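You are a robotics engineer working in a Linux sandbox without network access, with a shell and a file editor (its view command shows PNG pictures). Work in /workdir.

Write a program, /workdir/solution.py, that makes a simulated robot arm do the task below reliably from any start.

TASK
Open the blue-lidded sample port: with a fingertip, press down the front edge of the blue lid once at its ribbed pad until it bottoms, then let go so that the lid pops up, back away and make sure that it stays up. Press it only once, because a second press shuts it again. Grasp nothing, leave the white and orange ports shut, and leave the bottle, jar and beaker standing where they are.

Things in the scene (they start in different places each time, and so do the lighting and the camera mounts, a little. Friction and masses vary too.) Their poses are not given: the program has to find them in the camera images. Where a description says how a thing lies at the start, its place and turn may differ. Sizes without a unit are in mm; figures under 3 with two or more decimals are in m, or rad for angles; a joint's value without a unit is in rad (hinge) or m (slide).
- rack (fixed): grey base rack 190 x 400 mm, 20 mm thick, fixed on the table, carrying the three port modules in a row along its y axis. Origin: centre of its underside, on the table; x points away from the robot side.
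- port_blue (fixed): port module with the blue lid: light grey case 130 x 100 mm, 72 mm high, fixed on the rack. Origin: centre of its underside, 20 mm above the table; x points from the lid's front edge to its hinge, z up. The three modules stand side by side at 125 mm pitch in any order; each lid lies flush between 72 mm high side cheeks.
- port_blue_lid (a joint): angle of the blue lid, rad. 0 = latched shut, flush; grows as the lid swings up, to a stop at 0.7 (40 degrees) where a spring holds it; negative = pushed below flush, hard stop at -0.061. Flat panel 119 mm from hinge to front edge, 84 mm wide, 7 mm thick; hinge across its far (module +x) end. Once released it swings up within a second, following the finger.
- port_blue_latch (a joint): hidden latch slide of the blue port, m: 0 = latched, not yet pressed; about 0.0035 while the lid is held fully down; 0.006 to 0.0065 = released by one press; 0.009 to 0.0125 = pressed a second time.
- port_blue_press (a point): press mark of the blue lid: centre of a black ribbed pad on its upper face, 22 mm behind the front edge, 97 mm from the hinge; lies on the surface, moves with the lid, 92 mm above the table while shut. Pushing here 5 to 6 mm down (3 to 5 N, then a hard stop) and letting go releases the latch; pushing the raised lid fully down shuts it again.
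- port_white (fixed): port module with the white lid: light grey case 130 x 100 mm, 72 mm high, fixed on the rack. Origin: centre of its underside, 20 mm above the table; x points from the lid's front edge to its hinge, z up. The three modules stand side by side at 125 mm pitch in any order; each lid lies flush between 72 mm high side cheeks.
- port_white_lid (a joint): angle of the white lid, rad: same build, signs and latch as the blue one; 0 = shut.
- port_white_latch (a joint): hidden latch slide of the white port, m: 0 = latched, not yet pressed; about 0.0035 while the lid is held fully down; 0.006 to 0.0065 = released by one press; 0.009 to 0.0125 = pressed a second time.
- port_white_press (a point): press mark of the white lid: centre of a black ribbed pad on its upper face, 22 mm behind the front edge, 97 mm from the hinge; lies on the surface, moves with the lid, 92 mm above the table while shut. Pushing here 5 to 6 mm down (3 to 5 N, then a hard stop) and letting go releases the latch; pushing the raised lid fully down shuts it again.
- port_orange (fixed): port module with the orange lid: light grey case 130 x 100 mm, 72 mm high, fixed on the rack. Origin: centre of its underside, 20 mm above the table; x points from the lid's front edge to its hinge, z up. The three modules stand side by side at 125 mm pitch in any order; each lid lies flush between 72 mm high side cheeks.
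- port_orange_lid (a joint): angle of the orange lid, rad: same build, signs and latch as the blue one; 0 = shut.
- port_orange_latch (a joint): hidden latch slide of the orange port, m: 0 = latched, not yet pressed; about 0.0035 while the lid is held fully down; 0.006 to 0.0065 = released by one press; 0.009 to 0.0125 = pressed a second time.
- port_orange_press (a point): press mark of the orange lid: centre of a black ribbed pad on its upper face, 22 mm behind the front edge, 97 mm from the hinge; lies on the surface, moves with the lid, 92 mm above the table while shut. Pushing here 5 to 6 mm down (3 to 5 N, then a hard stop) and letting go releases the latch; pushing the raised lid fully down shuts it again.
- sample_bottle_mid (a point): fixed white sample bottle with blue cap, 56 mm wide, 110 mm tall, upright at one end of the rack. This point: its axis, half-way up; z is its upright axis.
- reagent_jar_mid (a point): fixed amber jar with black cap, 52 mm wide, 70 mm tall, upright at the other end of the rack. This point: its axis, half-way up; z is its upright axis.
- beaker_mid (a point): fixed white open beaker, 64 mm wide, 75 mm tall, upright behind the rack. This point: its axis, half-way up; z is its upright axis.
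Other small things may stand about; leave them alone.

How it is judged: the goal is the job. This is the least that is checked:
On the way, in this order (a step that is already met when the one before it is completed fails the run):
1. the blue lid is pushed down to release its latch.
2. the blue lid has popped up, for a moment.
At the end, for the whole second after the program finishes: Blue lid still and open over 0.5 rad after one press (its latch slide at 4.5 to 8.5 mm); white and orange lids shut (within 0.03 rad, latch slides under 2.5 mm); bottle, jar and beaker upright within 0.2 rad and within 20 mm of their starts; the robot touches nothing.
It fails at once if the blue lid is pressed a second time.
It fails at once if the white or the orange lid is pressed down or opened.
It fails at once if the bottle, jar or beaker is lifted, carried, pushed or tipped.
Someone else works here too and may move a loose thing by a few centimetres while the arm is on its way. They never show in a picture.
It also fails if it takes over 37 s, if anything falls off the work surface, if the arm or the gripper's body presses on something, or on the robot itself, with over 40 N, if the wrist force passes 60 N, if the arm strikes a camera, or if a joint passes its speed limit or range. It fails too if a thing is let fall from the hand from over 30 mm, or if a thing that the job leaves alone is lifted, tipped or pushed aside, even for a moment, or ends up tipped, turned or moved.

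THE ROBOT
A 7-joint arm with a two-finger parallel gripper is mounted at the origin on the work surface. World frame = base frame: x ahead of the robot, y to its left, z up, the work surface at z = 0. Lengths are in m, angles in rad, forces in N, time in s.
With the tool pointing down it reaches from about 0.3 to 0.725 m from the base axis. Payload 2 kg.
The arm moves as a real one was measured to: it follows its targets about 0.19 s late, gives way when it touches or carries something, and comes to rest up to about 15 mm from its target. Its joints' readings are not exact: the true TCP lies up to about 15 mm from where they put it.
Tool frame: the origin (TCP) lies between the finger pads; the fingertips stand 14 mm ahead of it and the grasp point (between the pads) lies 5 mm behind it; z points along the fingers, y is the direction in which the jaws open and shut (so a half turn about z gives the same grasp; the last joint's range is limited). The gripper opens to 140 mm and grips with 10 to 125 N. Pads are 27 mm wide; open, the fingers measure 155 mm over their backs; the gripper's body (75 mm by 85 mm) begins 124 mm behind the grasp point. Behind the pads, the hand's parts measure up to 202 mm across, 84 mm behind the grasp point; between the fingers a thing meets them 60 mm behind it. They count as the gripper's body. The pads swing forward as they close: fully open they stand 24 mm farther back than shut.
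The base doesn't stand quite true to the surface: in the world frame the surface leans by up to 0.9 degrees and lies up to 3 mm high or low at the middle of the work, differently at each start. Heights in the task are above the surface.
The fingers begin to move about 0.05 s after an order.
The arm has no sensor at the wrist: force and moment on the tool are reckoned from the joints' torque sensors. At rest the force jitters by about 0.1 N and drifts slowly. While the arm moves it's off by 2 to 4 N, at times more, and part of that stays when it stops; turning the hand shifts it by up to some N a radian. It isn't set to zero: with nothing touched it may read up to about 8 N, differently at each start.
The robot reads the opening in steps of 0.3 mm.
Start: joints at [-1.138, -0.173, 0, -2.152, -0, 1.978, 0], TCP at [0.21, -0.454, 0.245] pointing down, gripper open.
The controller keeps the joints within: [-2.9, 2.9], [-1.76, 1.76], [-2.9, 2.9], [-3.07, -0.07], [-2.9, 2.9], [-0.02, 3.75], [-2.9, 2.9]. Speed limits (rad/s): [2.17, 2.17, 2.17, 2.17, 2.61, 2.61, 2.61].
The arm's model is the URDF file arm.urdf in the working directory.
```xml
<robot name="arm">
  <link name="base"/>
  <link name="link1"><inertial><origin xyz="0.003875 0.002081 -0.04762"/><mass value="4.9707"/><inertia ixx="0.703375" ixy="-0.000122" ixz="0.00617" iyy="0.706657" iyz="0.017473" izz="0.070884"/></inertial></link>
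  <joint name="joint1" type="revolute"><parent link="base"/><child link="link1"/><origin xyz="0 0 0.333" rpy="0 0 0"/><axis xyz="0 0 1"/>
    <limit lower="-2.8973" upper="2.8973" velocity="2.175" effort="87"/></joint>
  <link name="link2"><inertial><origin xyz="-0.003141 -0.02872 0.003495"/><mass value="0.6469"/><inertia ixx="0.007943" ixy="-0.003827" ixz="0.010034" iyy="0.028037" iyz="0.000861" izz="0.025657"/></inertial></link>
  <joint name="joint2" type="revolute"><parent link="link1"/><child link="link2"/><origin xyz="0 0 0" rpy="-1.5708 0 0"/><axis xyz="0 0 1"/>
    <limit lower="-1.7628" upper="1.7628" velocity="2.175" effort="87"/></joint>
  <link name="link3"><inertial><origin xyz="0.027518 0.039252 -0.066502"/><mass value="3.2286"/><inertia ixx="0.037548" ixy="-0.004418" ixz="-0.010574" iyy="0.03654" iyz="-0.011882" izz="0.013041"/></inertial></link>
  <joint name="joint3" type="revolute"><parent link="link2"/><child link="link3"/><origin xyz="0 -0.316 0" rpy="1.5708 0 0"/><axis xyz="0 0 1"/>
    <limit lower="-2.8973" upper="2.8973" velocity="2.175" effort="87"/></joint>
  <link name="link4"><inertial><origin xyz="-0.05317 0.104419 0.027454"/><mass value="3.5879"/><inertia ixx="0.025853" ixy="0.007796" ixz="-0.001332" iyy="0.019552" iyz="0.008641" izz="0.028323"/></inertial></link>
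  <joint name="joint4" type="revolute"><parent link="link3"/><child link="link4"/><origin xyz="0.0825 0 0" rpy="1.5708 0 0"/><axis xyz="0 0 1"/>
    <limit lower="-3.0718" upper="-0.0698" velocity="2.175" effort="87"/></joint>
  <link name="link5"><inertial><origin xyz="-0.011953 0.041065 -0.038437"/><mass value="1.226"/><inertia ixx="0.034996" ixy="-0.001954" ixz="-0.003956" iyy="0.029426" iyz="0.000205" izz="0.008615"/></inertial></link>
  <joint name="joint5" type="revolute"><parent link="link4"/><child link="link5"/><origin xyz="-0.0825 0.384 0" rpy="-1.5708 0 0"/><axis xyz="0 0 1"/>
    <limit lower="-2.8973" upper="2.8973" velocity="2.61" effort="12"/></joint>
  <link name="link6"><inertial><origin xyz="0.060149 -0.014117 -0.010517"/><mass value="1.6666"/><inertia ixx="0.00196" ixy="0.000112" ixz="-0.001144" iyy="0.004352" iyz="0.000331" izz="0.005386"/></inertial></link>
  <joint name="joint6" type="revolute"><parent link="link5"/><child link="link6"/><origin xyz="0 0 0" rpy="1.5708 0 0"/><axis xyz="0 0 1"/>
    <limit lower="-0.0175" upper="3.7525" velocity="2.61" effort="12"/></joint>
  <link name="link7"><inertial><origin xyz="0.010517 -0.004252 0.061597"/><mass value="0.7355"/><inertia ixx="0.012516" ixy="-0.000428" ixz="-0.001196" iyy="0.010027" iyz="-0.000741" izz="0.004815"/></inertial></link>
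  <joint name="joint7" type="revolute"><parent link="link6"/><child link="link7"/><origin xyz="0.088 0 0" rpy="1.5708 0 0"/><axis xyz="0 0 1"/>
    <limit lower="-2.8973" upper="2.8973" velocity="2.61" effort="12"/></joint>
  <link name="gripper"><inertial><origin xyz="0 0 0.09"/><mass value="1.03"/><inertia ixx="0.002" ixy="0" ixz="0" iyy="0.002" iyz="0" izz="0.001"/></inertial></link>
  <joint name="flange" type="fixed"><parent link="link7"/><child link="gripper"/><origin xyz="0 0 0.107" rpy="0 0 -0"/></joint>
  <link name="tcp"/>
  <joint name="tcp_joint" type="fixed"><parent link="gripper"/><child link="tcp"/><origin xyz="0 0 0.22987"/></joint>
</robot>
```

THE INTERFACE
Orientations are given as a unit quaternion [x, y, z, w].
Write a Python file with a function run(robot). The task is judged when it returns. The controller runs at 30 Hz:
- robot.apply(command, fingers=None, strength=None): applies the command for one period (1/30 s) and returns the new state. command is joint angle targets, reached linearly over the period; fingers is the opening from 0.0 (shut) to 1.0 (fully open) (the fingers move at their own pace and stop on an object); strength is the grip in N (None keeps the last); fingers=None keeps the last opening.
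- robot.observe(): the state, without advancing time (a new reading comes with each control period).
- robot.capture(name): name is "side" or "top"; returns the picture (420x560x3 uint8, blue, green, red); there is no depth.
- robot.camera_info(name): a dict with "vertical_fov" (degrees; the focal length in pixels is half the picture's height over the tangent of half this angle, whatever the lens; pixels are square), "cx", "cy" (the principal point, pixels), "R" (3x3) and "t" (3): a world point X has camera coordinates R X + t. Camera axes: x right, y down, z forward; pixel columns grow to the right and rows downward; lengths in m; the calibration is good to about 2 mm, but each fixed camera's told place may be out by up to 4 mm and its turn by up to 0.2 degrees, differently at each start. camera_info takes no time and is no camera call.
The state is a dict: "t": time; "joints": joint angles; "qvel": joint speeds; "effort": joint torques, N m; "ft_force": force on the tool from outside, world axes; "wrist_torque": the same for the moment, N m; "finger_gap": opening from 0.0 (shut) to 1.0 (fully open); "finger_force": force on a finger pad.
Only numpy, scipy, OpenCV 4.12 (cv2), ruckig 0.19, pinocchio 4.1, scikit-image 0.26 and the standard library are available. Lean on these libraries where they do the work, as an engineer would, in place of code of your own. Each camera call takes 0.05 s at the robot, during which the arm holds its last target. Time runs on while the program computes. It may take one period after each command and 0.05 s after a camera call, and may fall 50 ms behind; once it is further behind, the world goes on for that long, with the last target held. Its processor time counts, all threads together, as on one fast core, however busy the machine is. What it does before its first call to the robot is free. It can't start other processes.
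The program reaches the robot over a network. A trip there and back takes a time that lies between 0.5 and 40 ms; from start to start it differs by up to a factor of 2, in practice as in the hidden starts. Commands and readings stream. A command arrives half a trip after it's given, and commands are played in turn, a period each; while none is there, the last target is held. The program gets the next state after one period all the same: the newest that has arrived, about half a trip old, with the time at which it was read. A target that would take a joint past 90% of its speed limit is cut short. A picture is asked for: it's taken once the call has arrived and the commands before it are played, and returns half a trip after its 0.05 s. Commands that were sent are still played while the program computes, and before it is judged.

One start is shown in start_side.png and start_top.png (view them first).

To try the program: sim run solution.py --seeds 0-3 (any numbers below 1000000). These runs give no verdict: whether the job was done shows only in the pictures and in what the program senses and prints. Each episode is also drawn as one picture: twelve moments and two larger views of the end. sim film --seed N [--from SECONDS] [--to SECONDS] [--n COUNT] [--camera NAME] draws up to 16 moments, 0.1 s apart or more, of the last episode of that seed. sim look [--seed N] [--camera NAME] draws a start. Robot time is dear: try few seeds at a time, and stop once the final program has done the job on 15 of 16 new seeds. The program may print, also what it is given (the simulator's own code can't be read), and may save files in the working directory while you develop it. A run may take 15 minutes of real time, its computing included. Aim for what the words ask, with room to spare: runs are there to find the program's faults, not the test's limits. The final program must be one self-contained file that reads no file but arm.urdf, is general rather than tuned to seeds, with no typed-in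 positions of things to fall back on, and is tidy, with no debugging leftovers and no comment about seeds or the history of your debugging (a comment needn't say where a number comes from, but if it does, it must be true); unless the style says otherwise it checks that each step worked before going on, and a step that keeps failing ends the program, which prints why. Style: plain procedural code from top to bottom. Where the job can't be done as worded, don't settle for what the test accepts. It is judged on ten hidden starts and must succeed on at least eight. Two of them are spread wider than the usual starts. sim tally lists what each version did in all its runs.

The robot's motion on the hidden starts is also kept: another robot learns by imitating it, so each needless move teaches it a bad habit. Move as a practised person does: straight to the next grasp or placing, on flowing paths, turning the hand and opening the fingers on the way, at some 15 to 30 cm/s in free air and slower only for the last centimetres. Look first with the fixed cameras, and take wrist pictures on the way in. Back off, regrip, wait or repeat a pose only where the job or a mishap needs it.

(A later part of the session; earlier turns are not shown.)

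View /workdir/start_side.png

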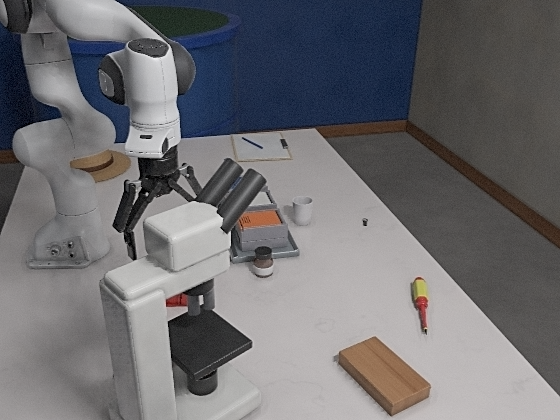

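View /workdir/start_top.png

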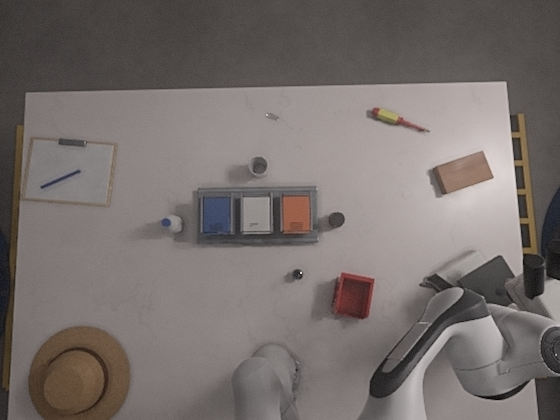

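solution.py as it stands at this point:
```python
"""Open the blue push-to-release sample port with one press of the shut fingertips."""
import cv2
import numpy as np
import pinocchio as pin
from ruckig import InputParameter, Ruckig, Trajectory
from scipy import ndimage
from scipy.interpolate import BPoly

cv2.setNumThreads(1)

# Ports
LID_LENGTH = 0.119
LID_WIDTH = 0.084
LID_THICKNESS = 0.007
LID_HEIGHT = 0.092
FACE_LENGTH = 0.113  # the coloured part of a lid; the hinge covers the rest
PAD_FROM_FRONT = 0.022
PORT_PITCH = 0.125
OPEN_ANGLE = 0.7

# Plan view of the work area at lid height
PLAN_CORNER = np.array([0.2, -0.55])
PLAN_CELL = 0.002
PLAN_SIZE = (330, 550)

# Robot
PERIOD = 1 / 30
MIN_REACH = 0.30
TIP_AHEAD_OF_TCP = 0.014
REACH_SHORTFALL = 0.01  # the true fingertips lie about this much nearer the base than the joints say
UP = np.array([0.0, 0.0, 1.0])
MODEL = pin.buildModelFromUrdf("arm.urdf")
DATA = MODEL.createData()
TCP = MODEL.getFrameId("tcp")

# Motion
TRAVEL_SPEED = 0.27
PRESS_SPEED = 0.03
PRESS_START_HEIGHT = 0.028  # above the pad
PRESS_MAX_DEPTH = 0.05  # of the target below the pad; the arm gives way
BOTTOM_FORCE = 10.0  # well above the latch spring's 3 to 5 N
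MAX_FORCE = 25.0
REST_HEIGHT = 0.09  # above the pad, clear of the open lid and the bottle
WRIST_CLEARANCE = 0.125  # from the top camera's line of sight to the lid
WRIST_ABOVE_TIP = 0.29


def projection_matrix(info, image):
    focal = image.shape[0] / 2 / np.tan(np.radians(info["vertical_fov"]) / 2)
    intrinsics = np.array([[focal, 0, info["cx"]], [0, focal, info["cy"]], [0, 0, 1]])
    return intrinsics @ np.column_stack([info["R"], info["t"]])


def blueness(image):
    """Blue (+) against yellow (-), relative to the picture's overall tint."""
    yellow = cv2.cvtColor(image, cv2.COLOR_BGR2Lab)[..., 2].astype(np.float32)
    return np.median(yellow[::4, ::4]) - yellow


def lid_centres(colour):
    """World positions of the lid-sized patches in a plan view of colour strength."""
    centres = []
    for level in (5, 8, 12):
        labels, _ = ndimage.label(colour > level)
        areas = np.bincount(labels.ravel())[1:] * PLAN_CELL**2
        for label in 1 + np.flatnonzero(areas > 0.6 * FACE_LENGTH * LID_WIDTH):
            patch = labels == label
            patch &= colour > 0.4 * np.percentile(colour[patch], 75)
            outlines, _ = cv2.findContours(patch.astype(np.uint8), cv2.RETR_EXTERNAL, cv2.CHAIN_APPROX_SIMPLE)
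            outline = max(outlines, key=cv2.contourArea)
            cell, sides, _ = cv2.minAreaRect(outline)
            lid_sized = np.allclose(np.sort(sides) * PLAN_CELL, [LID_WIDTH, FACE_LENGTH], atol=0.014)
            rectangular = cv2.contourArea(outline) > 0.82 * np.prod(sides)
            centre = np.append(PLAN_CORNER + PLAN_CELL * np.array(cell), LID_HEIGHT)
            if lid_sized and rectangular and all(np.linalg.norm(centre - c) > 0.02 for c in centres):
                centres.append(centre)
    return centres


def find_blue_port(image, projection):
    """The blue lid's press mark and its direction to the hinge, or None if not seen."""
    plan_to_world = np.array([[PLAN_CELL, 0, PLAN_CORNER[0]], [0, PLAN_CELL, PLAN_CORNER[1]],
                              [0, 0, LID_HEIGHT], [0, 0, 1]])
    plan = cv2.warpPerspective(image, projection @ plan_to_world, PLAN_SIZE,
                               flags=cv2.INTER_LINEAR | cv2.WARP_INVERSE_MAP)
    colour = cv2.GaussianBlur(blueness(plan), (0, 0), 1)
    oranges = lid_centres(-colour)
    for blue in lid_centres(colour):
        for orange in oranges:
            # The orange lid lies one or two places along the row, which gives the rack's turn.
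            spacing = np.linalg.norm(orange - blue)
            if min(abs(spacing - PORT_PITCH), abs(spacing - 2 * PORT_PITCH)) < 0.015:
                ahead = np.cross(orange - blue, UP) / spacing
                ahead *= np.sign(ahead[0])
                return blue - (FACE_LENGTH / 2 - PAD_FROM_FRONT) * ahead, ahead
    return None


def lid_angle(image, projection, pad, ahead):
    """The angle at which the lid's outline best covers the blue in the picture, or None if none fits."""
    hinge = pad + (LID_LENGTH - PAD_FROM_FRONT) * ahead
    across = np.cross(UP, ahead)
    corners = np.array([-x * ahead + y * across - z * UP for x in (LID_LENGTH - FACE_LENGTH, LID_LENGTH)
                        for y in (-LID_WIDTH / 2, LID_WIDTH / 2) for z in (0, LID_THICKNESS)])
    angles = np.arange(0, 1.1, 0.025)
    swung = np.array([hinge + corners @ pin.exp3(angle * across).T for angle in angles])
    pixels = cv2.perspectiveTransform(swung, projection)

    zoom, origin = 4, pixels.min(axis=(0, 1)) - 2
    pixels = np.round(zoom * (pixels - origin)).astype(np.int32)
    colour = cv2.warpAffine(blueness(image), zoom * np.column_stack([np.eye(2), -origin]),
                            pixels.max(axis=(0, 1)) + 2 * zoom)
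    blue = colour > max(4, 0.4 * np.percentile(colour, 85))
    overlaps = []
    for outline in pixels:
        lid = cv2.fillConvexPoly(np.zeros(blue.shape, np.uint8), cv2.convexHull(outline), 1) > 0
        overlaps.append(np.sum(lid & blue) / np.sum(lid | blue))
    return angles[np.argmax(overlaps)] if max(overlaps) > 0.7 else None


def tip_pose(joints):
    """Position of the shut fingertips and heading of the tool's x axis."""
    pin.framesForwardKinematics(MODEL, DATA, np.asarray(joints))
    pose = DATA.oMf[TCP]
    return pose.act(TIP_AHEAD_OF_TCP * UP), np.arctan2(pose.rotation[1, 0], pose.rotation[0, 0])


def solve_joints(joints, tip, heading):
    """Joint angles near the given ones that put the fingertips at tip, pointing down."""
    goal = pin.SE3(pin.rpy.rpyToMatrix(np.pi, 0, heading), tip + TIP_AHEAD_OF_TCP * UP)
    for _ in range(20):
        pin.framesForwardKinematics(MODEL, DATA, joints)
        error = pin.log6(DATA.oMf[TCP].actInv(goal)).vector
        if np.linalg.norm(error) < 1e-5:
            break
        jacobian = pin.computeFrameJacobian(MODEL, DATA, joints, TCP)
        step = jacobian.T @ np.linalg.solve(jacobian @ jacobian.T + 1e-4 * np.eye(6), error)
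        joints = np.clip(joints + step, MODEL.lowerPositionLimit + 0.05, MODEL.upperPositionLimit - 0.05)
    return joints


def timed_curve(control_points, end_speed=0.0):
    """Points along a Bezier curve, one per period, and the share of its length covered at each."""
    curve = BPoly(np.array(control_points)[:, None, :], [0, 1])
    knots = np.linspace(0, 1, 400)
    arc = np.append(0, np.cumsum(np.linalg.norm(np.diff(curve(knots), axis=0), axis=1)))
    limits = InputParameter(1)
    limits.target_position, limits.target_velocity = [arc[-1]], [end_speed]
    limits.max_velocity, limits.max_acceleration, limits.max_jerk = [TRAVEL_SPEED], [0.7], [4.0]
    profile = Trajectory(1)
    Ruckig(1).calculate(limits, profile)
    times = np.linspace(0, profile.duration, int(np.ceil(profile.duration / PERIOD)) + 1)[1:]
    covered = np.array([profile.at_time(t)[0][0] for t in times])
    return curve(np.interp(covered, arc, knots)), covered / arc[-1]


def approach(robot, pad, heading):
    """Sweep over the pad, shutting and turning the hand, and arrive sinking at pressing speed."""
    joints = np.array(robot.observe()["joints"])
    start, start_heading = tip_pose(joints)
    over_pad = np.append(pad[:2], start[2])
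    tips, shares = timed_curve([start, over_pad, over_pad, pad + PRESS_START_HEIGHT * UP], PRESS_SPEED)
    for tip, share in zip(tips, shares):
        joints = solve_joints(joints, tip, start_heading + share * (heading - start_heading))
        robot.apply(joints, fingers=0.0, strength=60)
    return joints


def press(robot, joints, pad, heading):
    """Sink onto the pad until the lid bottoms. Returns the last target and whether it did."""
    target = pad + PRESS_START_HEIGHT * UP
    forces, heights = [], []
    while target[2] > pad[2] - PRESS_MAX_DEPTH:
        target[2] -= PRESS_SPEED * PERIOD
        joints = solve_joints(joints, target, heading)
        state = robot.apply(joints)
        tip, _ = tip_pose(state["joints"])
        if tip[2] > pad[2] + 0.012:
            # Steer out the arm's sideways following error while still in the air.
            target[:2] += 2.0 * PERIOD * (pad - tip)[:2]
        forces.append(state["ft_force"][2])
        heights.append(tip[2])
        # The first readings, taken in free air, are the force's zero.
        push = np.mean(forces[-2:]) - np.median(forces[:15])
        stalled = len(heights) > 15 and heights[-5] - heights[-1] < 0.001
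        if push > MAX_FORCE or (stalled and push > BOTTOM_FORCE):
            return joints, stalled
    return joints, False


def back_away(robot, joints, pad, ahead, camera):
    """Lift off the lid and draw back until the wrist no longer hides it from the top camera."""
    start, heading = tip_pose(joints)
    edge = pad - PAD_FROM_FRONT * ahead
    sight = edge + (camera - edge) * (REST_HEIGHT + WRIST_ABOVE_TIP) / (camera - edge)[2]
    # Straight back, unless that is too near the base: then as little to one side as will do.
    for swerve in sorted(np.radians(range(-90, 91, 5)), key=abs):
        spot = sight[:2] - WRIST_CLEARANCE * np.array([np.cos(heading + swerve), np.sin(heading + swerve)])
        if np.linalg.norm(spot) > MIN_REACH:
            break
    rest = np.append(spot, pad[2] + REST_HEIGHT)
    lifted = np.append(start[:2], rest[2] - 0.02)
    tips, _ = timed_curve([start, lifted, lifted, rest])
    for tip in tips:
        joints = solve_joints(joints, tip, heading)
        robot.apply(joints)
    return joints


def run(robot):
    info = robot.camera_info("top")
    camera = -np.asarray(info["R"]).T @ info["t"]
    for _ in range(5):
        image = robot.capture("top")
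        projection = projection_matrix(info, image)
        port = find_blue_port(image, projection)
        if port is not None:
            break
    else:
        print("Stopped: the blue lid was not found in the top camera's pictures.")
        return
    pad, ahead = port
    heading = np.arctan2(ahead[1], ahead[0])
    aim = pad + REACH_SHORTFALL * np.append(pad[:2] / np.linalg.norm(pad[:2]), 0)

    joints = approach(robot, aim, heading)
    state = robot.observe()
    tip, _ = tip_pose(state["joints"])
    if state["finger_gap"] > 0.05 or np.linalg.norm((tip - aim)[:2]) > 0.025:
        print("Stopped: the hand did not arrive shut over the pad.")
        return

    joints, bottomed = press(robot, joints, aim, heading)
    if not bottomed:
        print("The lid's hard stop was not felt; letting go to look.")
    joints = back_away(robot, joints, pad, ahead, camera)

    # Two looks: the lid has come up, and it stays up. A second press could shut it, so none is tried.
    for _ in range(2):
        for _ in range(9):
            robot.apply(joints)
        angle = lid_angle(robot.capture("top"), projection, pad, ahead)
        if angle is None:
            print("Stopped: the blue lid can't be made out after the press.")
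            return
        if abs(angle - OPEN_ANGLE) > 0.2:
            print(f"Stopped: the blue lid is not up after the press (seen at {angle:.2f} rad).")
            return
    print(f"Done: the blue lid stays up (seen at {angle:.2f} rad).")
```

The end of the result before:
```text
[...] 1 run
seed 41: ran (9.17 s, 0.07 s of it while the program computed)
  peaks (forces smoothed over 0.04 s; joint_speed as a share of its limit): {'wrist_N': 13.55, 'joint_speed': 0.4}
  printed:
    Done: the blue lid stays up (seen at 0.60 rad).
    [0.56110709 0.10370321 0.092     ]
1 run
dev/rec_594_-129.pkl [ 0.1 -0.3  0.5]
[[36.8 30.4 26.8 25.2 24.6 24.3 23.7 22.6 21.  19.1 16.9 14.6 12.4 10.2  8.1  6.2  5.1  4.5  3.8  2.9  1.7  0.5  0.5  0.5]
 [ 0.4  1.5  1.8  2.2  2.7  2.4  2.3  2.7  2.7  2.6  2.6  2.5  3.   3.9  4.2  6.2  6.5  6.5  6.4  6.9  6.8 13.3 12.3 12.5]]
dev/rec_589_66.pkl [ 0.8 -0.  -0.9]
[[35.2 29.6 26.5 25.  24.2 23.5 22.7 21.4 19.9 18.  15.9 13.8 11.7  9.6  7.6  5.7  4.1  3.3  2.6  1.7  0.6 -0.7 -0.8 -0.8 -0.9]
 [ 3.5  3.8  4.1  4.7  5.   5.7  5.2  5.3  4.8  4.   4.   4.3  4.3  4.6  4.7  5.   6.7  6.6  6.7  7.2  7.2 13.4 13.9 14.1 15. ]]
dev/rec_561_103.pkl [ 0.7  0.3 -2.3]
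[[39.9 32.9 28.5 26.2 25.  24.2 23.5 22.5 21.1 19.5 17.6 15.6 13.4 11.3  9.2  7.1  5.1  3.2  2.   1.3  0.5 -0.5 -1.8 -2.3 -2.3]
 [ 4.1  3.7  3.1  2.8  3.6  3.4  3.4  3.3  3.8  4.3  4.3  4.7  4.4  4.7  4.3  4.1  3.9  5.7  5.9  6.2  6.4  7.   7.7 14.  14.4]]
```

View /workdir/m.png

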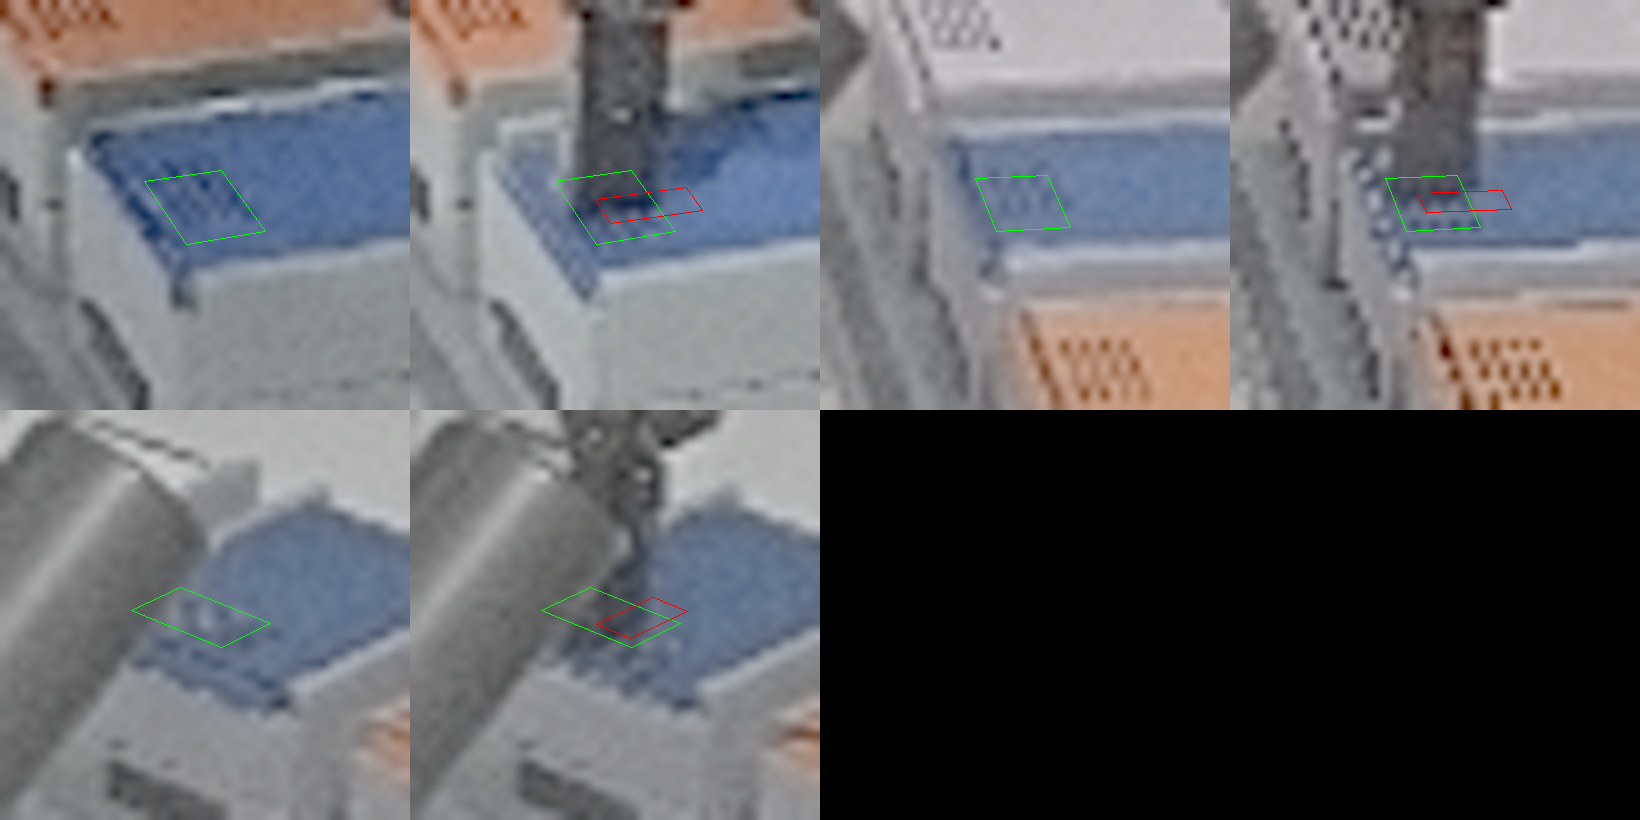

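```bash
cd /workdir; python - <<'E'
s=open('solution.py').read()
s=s[:s.index("    # Two looks:")]+'''    # The lid must be seen up twice running. A second press could shut it, so none is tried.
    was_up = False
    for _ in range(6):
        for _ in range(9):
            robot.apply(joints)
        angle = lid_angle(robot.capture("top"), projection, pad, ahead)
        is_up = angle is not None and abs(angle - OPEN_ANGLE) < 0.2
        if is_up and was_up:
            print(f"Done: the blue lid stays up (seen at {angle:.2f} rad).")
            return
        was_up = is_up
    seen = "it can't be made out" if angle is None else f"last seen at {angle:.2f} rad"
    print(f"Stopped: the blue lid was not seen to stay up ({seen}).")
'''
s=s.replace("[:2]) > 0.025","[:2]) > 0.03")
open('solution.py','w').write(s)
E
sim run solution.py --seeds 1000-1007
```

```text
seed 1000: ran (8.73 s, 0.06 s of it while the program computed)
  peaks (forces smoothed over 0.04 s; joint_speed as a share of its limit): {'wrist_N': 15.8, 'joint_speed': 0.5}
  printed:
    Done: the blue lid stays up (seen at 0.65 rad).
seed 1001: ran (7.82 s, 0.06 s of it while the program computed)
  peaks (forces smoothed over 0.04 s; joint_speed as a share of its limit): {'wrist_N': 12.51, 'joint_speed': 0.44}
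  printed:
    Done: the blue lid stays up (seen at 0.65 rad).
seed 1002: ran (7.6 s, 0.07 s of it while the program computed)
  peaks (forces smoothed over 0.04 s; joint_speed as a share of its limit): {'wrist_N': 12.57, 'joint_speed': 0.42}
  printed:
    Done: the blue lid stays up (seen at 0.62 rad).
seed 1003: ran (8.62 s, 0.07 s of it while the program computed)
  peaks (forces smoothed over 0.04 s; joint_speed as a share of its limit): {'wrist_N': 14.86, 'joint_speed': 0.47}
  printed:
    Done: the blue lid stays up (seen at 0.65 rad).
seed 1004: ran (8.12 s, 0.07 s of it while the program computed)
  peaks (forces smoothed over 0.04 s; joint_speed as a share of its limit): {'wrist_N': 11.54, 'joint_speed': 0.43}
  printed:
    Done: the blue lid stays up (seen at 0.60 rad).
seed 1005: ran (8.77 s, 0.07 s of it while the program computed)
  peaks (forces smoothed over 0.04 s; joint_speed as a share of its limit): {'wrist_N': 19.82, 'joint_speed': 0.53}
  printed:
    Done: the blue lid stays up (seen at 0.65 rad).
seed 1006: ran (8.43 s, 0.07 s of it while the program computed)
  peaks (forces smoothed over 0.04 s; joint_speed as a share of its limit): {'wrist_N': 13.83, 'joint_speed': 0.48}
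  printed:
    Done: the blue lid stays up (seen at 0.62 rad).
seed 1007: ran (8.71 s, 0.07 s of it while the program computed)
  peaks (forces smoothed over 0.04 s; joint_speed as a share of its limit): {'wrist_N': 13.57, 'joint_speed': 0.43}
  printed:
    Done: the blue lid stays up (seen at 0.62 rad).
seed 1000 drawn, picture: /workdir/pics/film_21_1000.png
seed 1001 drawn, picture: /workdir/pics/film_21_1001.png
seed 1002 drawn, picture: /workdir/pics/film_21_1002.png
seed 1003 drawn, picture: /workdir/pics/film_21_1003.png
seed 1004 drawn, picture: /workdir/pics/film_21_1004.png
seed 1005 drawn, picture: /workdir/pics/film_21_1005.png
seed 1006 drawn, picture: /workdir/pics/film_21_1006.png
seed 1007 drawn, picture: /workdir/pics/film_21_1007.png
8 run
```

```bash
cd /workdir; sim run solution.py --seeds 1008-1015 | grep -v drawn; python -c "
import cv2,numpy as np,glob
im=[cv2.imread(glob.glob(f'pics/film_*_{s}.png')[0]) for s in range(1000,1016)]
im=[np.hstack([i[790:1000,140:440],i[790:1000,800:1000]]) for i in im]
cv2.imwrite('m.png',np.vstack([np.hstack(im[i:i+4]) for i in range(0,16,4)]))"; sim film --seed 1005 --from 4.3 --to 7.3 --n 16 --camera side | tee /tmp/f; cp $(grep -o '/workdir.*png' /tmp/f) f.png; sim tally
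```

View /workdir/m.png

View /workdir/f.png

```text
seed 1008: ran (8.12 s, 0.07 s of it while the program computed)
  peaks (forces smoothed over 0.04 s; joint_speed as a share of its limit): {'wrist_N': 11.67, 'joint_speed': 0.43}
  printed:
    Done: the blue lid stays up (seen at 0.62 rad).
seed 1009: ran (8.34 s, 0.07 s of it while the program computed)
  peaks (forces smoothed over 0.04 s; joint_speed as a share of its limit): {'wrist_N': 16.07, 'joint_speed': 0.41}
  printed:
    Done: the blue lid stays up (seen at 0.65 rad).
seed 1010: ran (8.06 s, 0.06 s of it while the program computed)
  peaks (forces smoothed over 0.04 s; joint_speed as a share of its limit): {'wrist_N': 13.7, 'joint_speed': 0.38}
  printed:
    Done: the blue lid stays up (seen at 0.65 rad).
seed 1011: ran (7.93 s, 0.07 s of it while the program computed)
  peaks (forces smoothed over 0.04 s; joint_speed as a share of its limit): {'wrist_N': 12.47, 'joint_speed': 0.44}
  printed:
    Done: the blue lid stays up (seen at 0.68 rad).
seed 1012: ran (8.45 s, 0.05 s of it while the program computed)
  peaks (forces smoothed over 0.04 s; joint_speed as a share of its limit): {'wrist_N': 13.42, 'joint_speed': 0.38}
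  printed:
    Done: the blue lid stays up (seen at 0.62 rad).
seed 1013: ran (8.46 s, 0.06 s of it while the program computed)
  peaks (forces smoothed over 0.04 s; joint_speed as a share of its limit): {'wrist_N': 11.35, 'joint_speed': 0.41}
  printed:
    Done: the blue lid stays up (seen at 0.65 rad).
seed 1014: ran (7.83 s, 0.06 s of it while the program computed)
  peaks (forces smoothed over 0.04 s; joint_speed as a share of its limit): {'wrist_N': 12.11, 'joint_speed': 0.4}
  printed:
    Done: the blue lid stays up (seen at 0.62 rad).
seed 1015: ran (8.14 s, 0.07 s of it while the program computed)
  peaks (forces smoothed over 0.04 s; joint_speed as a share of its limit): {'wrist_N': 15.77, 'joint_speed': 0.46}
  printed:
    Done: the blue lid stays up (seen at 0.65 rad).
8 run
picture: /workdir/pics/part_0_1005.png
version 1, dev/probe.py: 1 runs, on seeds 0; peak wrist force 0 N, highest fall 0 mm, largest shift of a thing to be left alone 0 mm
version 2, dev/t1.py: 3 runs, on seeds 0-2; peak wrist force 15 N, highest fall 0 mm, largest shift of a thing to be left alone 0 mm
version 3, dev/t2.py: 6 runs, on seeds 3-5,22,24,53; peak wrist force 17 N, highest fall 0 mm, largest shift of a thing to be left alone 0 mm
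version 4, dev/t2.py: 3 runs, on seeds 16,32,41; peak wrist force 15 N, highest fall 0 mm, largest shift of a thing to be left alone 0 mm
version 5, solution.py as it stands: 16 runs, on seeds 1000-1015; peak wrist force 20 N, highest fall 0 mm, largest shift of a thing to be left alone 0 mm
```

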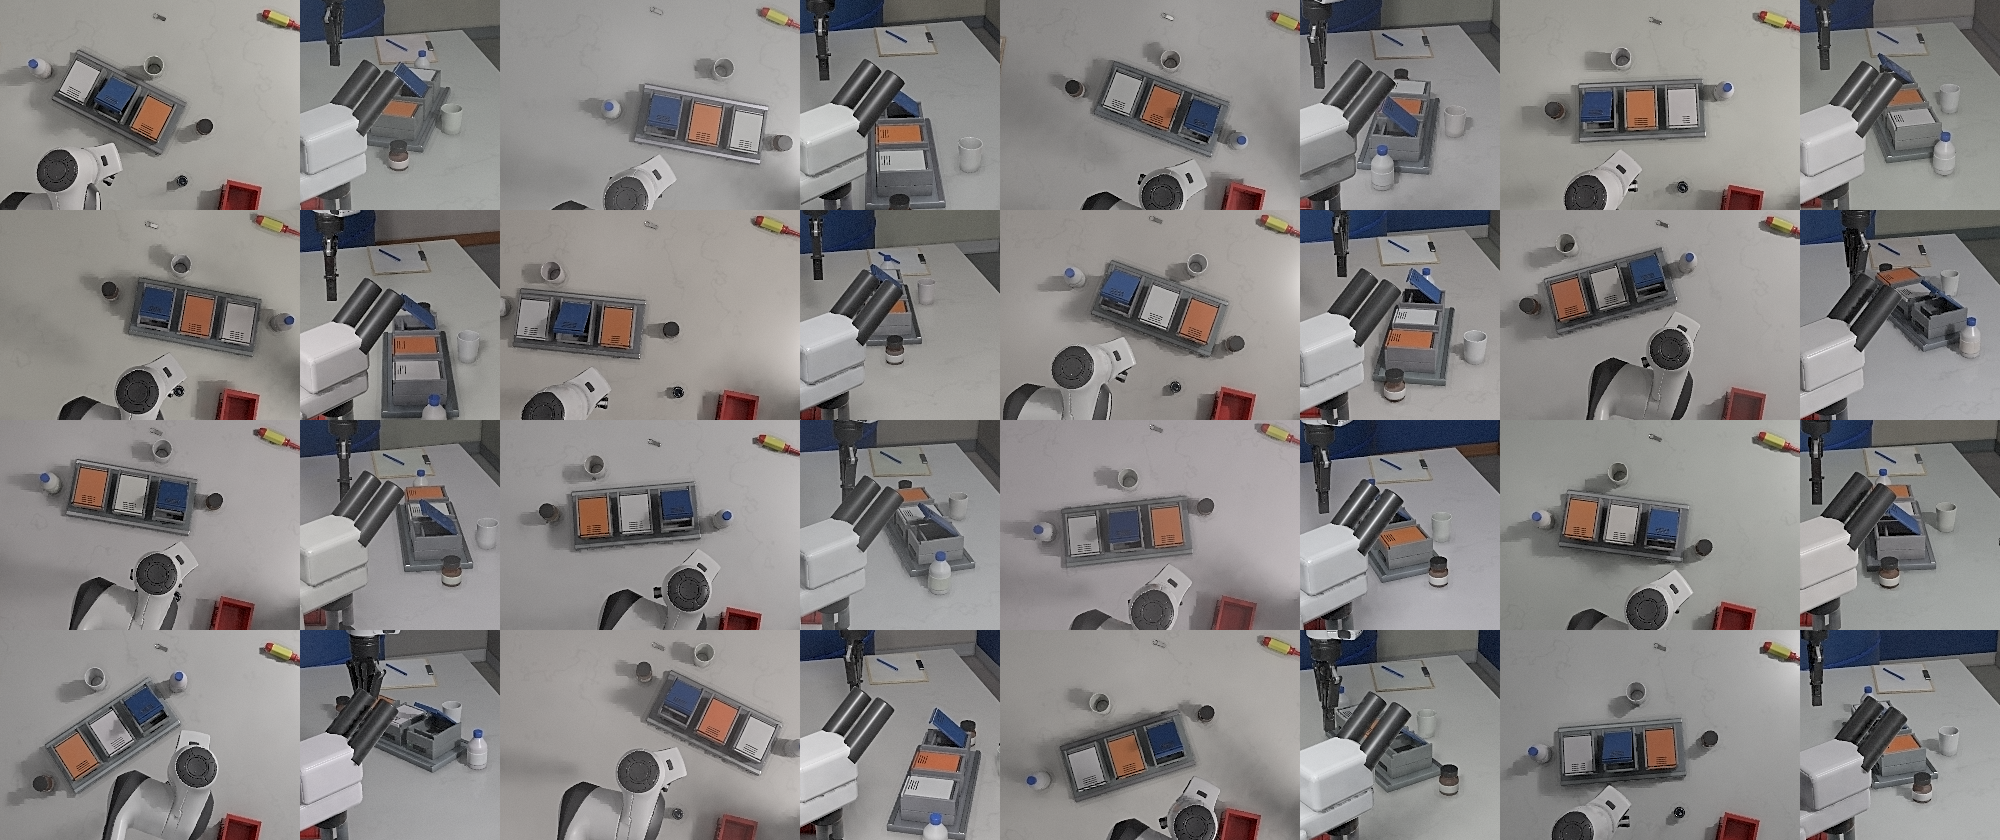

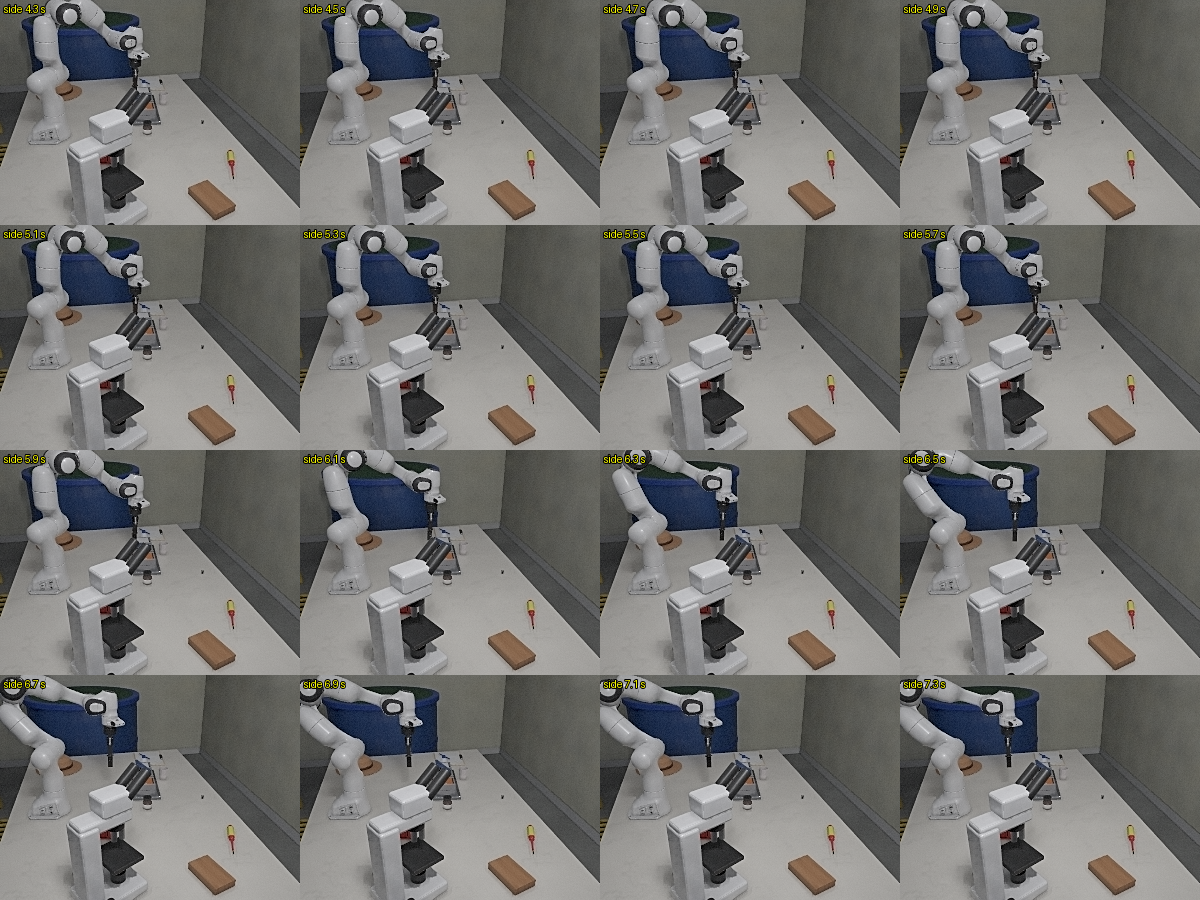

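```bash
cd /workdir; rm -f m.png f.png avg.png; cat solution.py; sim tally | tail -1
```

```text
"""Open the blue push-to-release sample port with one press of the shut fingertips."""
import cv2
import numpy as np
import pinocchio as pin
from ruckig import InputParameter, Ruckig, Trajectory
from scipy import ndimage
from scipy.interpolate import BPoly

cv2.setNumThreads(1)

# Ports
LID_LENGTH = 0.119
LID_WIDTH = 0.084
LID_THICKNESS = 0.007
LID_HEIGHT = 0.092
FACE_LENGTH = 0.113  # the coloured part of a lid; the hinge covers the rest
PAD_FROM_FRONT = 0.022
PORT_PITCH = 0.125
OPEN_ANGLE = 0.7

# Plan view of the work area at lid height
PLAN_CORNER = np.array([0.2, -0.55])
PLAN_CELL = 0.002
PLAN_SIZE = (330, 550)

# Robot
PERIOD = 1 / 30
MIN_REACH = 0.30
TIP_AHEAD_OF_TCP = 0.014
REACH_SHORTFALL = 0.01  # the true fingertips lie about this much nearer the base than the joints say
UP = np.array([0.0, 0.0, 1.0])
MODEL = pin.buildModelFromUrdf("arm.urdf")
DATA = MODEL.createData()
TCP = MODEL.getFrameId("tcp")

# Motion
TRAVEL_SPEED = 0.27
PRESS_SPEED = 0.03
PRESS_START_HEIGHT = 0.028  # above the pad
PRESS_MAX_DEPTH = 0.05  # of the target below the pad; the arm gives way
BOTTOM_FORCE = 10.0  # well above the latch spring's 3 to 5 N
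MAX_FORCE = 25.0
REST_HEIGHT = 0.09  # above the pad, clear of the open lid and the bottle
WRIST_CLEARANCE = 0.125  # from the top camera's line of sight to the lid
WRIST_ABOVE_TIP = 0.29


def projection_matrix(info, image):
    focal = image.shape[0] / 2 / np.tan(np.radians(info["vertical_fov"]) / 2)
    intrinsics = np.array([[focal, 0, info["cx"]], [0, focal, info["cy"]], [0, 0, 1]])
    return intrinsics @ np.column_stack([info["R"], info["t"]])


def blueness(image):
    """Blue (+) against yellow (-), relative to the picture's overall tint."""
    yellow = cv2.cvtColor(image, cv2.COLOR_BGR2Lab)[..., 2].astype(np.float32)
    return np.median(yellow[::4, ::4]) - yellow


def lid_centres(colour):
    """World positions of the lid-sized patches in a plan view of colour strength."""
    centres = []
    for level in (5, 8, 12):
        labels, _ = ndimage.label(colour > level)
        areas = np.bincount(labels.ravel())[1:] * PLAN_CELL**2
        for label in 1 + np.flatnonzero(areas > 0.6 * FACE_LENGTH * LID_WIDTH):
            patch = labels == label
            patch &= colour > 0.4 * np.percentile(colour[patch], 75)
            outlines, _ = cv2.findContours(patch.astype(np.uint8), cv2.RETR_EXTERNAL, cv2.CHAIN_APPROX_SIMPLE)
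            outline = max(outlines, key=cv2.contourArea)
            cell, sides, _ = cv2.minAreaRect(outline)
            lid_sized = np.allclose(np.sort(sides) * PLAN_CELL, [LID_WIDTH, FACE_LENGTH], atol=0.014)
            rectangular = cv2.contourArea(outline) > 0.82 * np.prod(sides)
            centre = np.append(PLAN_CORNER + PLAN_CELL * np.array(cell), LID_HEIGHT)
            if lid_sized and rectangular and all(np.linalg.norm(centre - c) > 0.02 for c in centres):
                centres.append(centre)
    return centres


def find_blue_port(image, projection):
    """The blue lid's press mark and its direction to the hinge, or None if not seen."""
    plan_to_world = np.array([[PLAN_CELL, 0, PLAN_CORNER[0]], [0, PLAN_CELL, PLAN_CORNER[1]],
                              [0, 0, LID_HEIGHT], [0, 0, 1]])
    plan = cv2.warpPerspective(image, projection @ plan_to_world, PLAN_SIZE,
                               flags=cv2.INTER_LINEAR | cv2.WARP_INVERSE_MAP)
    colour = cv2.GaussianBlur(blueness(plan), (0, 0), 1)
    oranges = lid_centres(-colour)
    for blue in lid_centres(colour):
        for orange in oranges:
            # The orange lid lies one or two places along the row, which gives the rack's turn.
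            spacing = np.linalg.norm(orange - blue)
            if min(abs(spacing - PORT_PITCH), abs(spacing - 2 * PORT_PITCH)) < 0.015:
                ahead = np.cross(orange - blue, UP) / spacing
                ahead *= np.sign(ahead[0])
                return blue - (FACE_LENGTH / 2 - PAD_FROM_FRONT) * ahead, ahead
    return None


def lid_angle(image, projection, pad, ahead):
    """The angle at which the lid's outline best covers the blue in the picture, or None if none fits."""
    hinge = pad + (LID_LENGTH - PAD_FROM_FRONT) * ahead
    across = np.cross(UP, ahead)
    corners = np.array([-x * ahead + y * across - z * UP for x in (LID_LENGTH - FACE_LENGTH, LID_LENGTH)
                        for y in (-LID_WIDTH / 2, LID_WIDTH / 2) for z in (0, LID_THICKNESS)])
    angles = np.arange(0, 1.1, 0.025)
    swung = np.array([hinge + corners @ pin.exp3(angle * across).T for angle in angles])
    pixels = cv2.perspectiveTransform(swung, projection)

    zoom, origin = 4, pixels.min(axis=(0, 1)) - 2
    pixels = np.round(zoom * (pixels - origin)).astype(np.int32)
    colour = cv2.warpAffine(blueness(image), zoom * np.column_stack([np.eye(2), -origin]),
                            pixels.max(axis=(0, 1)) + 2 * zoom)
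    blue = colour > max(4, 0.4 * np.percentile(colour, 85))
    overlaps = []
    for outline in pixels:
        lid = cv2.fillConvexPoly(np.zeros(blue.shape, np.uint8), cv2.convexHull(outline), 1) > 0
        overlaps.append(np.sum(lid & blue) / np.sum(lid | blue))
    return angles[np.argmax(overlaps)] if max(overlaps) > 0.7 else None


def tip_pose(joints):
    """Position of the shut fingertips and heading of the tool's x axis."""
    pin.framesForwardKinematics(MODEL, DATA, np.asarray(joints))
    pose = DATA.oMf[TCP]
    return pose.act(TIP_AHEAD_OF_TCP * UP), np.arctan2(pose.rotation[1, 0], pose.rotation[0, 0])


def solve_joints(joints, tip, heading):
    """Joint angles near the given ones that put the fingertips at tip, pointing down."""
    goal = pin.SE3(pin.rpy.rpyToMatrix(np.pi, 0, heading), tip + TIP_AHEAD_OF_TCP * UP)
    for _ in range(20):
        pin.framesForwardKinematics(MODEL, DATA, joints)
        error = pin.log6(DATA.oMf[TCP].actInv(goal)).vector
        if np.linalg.norm(error) < 1e-5:
            break
        jacobian = pin.computeFrameJacobian(MODEL, DATA, joints, TCP)
        step = jacobian.T @ np.linalg.solve(jacobian @ jacobian.T + 1e-4 * np.eye(6), error)
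        joints = np.clip(joints + step, MODEL.lowerPositionLimit + 0.05, MODEL.upperPositionLimit - 0.05)
    return joints


def timed_curve(control_points, end_speed=0.0):
    """Points along a Bezier curve, one per period, and the share of its length covered at each."""
    curve = BPoly(np.array(control_points)[:, None, :], [0, 1])
    knots = np.linspace(0, 1, 400)
    arc = np.append(0, np.cumsum(np.linalg.norm(np.diff(curve(knots), axis=0), axis=1)))
    limits = InputParameter(1)
    limits.target_position, limits.target_velocity = [arc[-1]], [end_speed]
    limits.max_velocity, limits.max_acceleration, limits.max_jerk = [TRAVEL_SPEED], [0.7], [4.0]
    profile = Trajectory(1)
    Ruckig(1).calculate(limits, profile)
    times = np.linspace(0, profile.duration, int(np.ceil(profile.duration / PERIOD)) + 1)[1:]
    covered = np.array([profile.at_time(t)[0][0] for t in times])
    return curve(np.interp(covered, arc, knots)), covered / arc[-1]


def approach(robot, pad, heading):
    """Sweep over the pad, shutting and turning the hand, and arrive sinking at pressing speed."""
    joints = np.array(robot.observe()["joints"])
    start, start_heading = tip_pose(joints)
    over_pad = np.append(pad[:2], start[2])
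    tips, shares = timed_curve([start, over_pad, over_pad, pad + PRESS_START_HEIGHT * UP], PRESS_SPEED)
    for tip, share in zip(tips, shares):
        joints = solve_joints(joints, tip, start_heading + share * (heading - start_heading))
        robot.apply(joints, fingers=0.0, strength=60)
    return joints


def press(robot, joints, pad, heading):
    """Sink onto the pad until the lid bottoms. Returns the last target and whether it did."""
    target = pad + PRESS_START_HEIGHT * UP
    forces, heights = [], []
    while target[2] > pad[2] - PRESS_MAX_DEPTH:
        target[2] -= PRESS_SPEED * PERIOD
        joints = solve_joints(joints, target, heading)
        state = robot.apply(joints)
        tip, _ = tip_pose(state["joints"])
        if tip[2] > pad[2] + 0.012:
            # Steer out the arm's sideways following error while still in the air.
            target[:2] += 2.0 * PERIOD * (pad - tip)[:2]
        forces.append(state["ft_force"][2])
        heights.append(tip[2])
        # The first readings, taken in free air, are the force's zero.
        push = np.mean(forces[-2:]) - np.median(forces[:15])
        stalled = len(heights) > 15 and heights[-5] - heights[-1] < 0.001
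        if push > MAX_FORCE or (stalled and push > BOTTOM_FORCE):
            return joints, stalled
    return joints, False


def back_away(robot, joints, pad, ahead, camera):
    """Lift off the lid and draw back until the wrist no longer hides it from the top camera."""
    start, heading = tip_pose(joints)
    edge = pad - PAD_FROM_FRONT * ahead
    sight = edge + (camera - edge) * (REST_HEIGHT + WRIST_ABOVE_TIP) / (camera - edge)[2]
    # Straight back, unless that is too near the base: then as little to one side as will do.
    for swerve in sorted(np.radians(range(-90, 91, 5)), key=abs):
        spot = sight[:2] - WRIST_CLEARANCE * np.array([np.cos(heading + swerve), np.sin(heading + swerve)])
        if np.linalg.norm(spot) > MIN_REACH:
            break
    rest = np.append(spot, pad[2] + REST_HEIGHT)
    lifted = np.append(start[:2], rest[2] - 0.02)
    tips, _ = timed_curve([start, lifted, lifted, rest])
    for tip in tips:
        joints = solve_joints(joints, tip, heading)
        robot.apply(joints)
    return joints


def run(robot):
    info = robot.camera_info("top")
    camera = -np.asarray(info["R"]).T @ info["t"]
    for _ in range(5):
        image = robot.capture("top")
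        projection = projection_matrix(info, image)
        port = find_blue_port(image, projection)
        if port is not None:
            break
    else:
        print("Stopped: the blue lid was not found in the top camera's pictures.")
        return
    pad, ahead = port
    heading = np.arctan2(ahead[1], ahead[0])
    aim = pad + REACH_SHORTFALL * np.append(pad[:2] / np.linalg.norm(pad[:2]), 0)

    joints = approach(robot, aim, heading)
    state = robot.observe()
    tip, _ = tip_pose(state["joints"])
    if state["finger_gap"] > 0.05 or np.linalg.norm((tip - aim)[:2]) > 0.03:
        print("Stopped: the hand did not arrive shut over the pad.")
        return

    joints, bottomed = press(robot, joints, aim, heading)
    if not bottomed:
        print("The lid's hard stop was not felt; letting go to look.")
    joints = back_away(robot, joints, pad, ahead, camera)

    # The lid must be seen up twice running. A second press could shut it, so none is tried.
    was_up = False
    for _ in range(6):
        for _ in range(9):
            robot.apply(joints)
        angle = lid_angle(robot.capture("top"), projection, pad, ahead)
        is_up = angle is not None and abs(angle - OPEN_ANGLE) < 0.2
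        if is_up and was_up:
            print(f"Done: the blue lid stays up (seen at {angle:.2f} rad).")
            return
        was_up = is_up
    seen = "it can't be made out" if angle is None else f"last seen at {angle:.2f} rad"
    print(f"Stopped: the blue lid was not seen to stay up ({seen}).")
version 5, solution.py as it stands: 16 runs, on seeds 1000-1015; peak wrist force 20 N, highest fall 0 mm, largest shift of a thing to be left alone 0 mm
```

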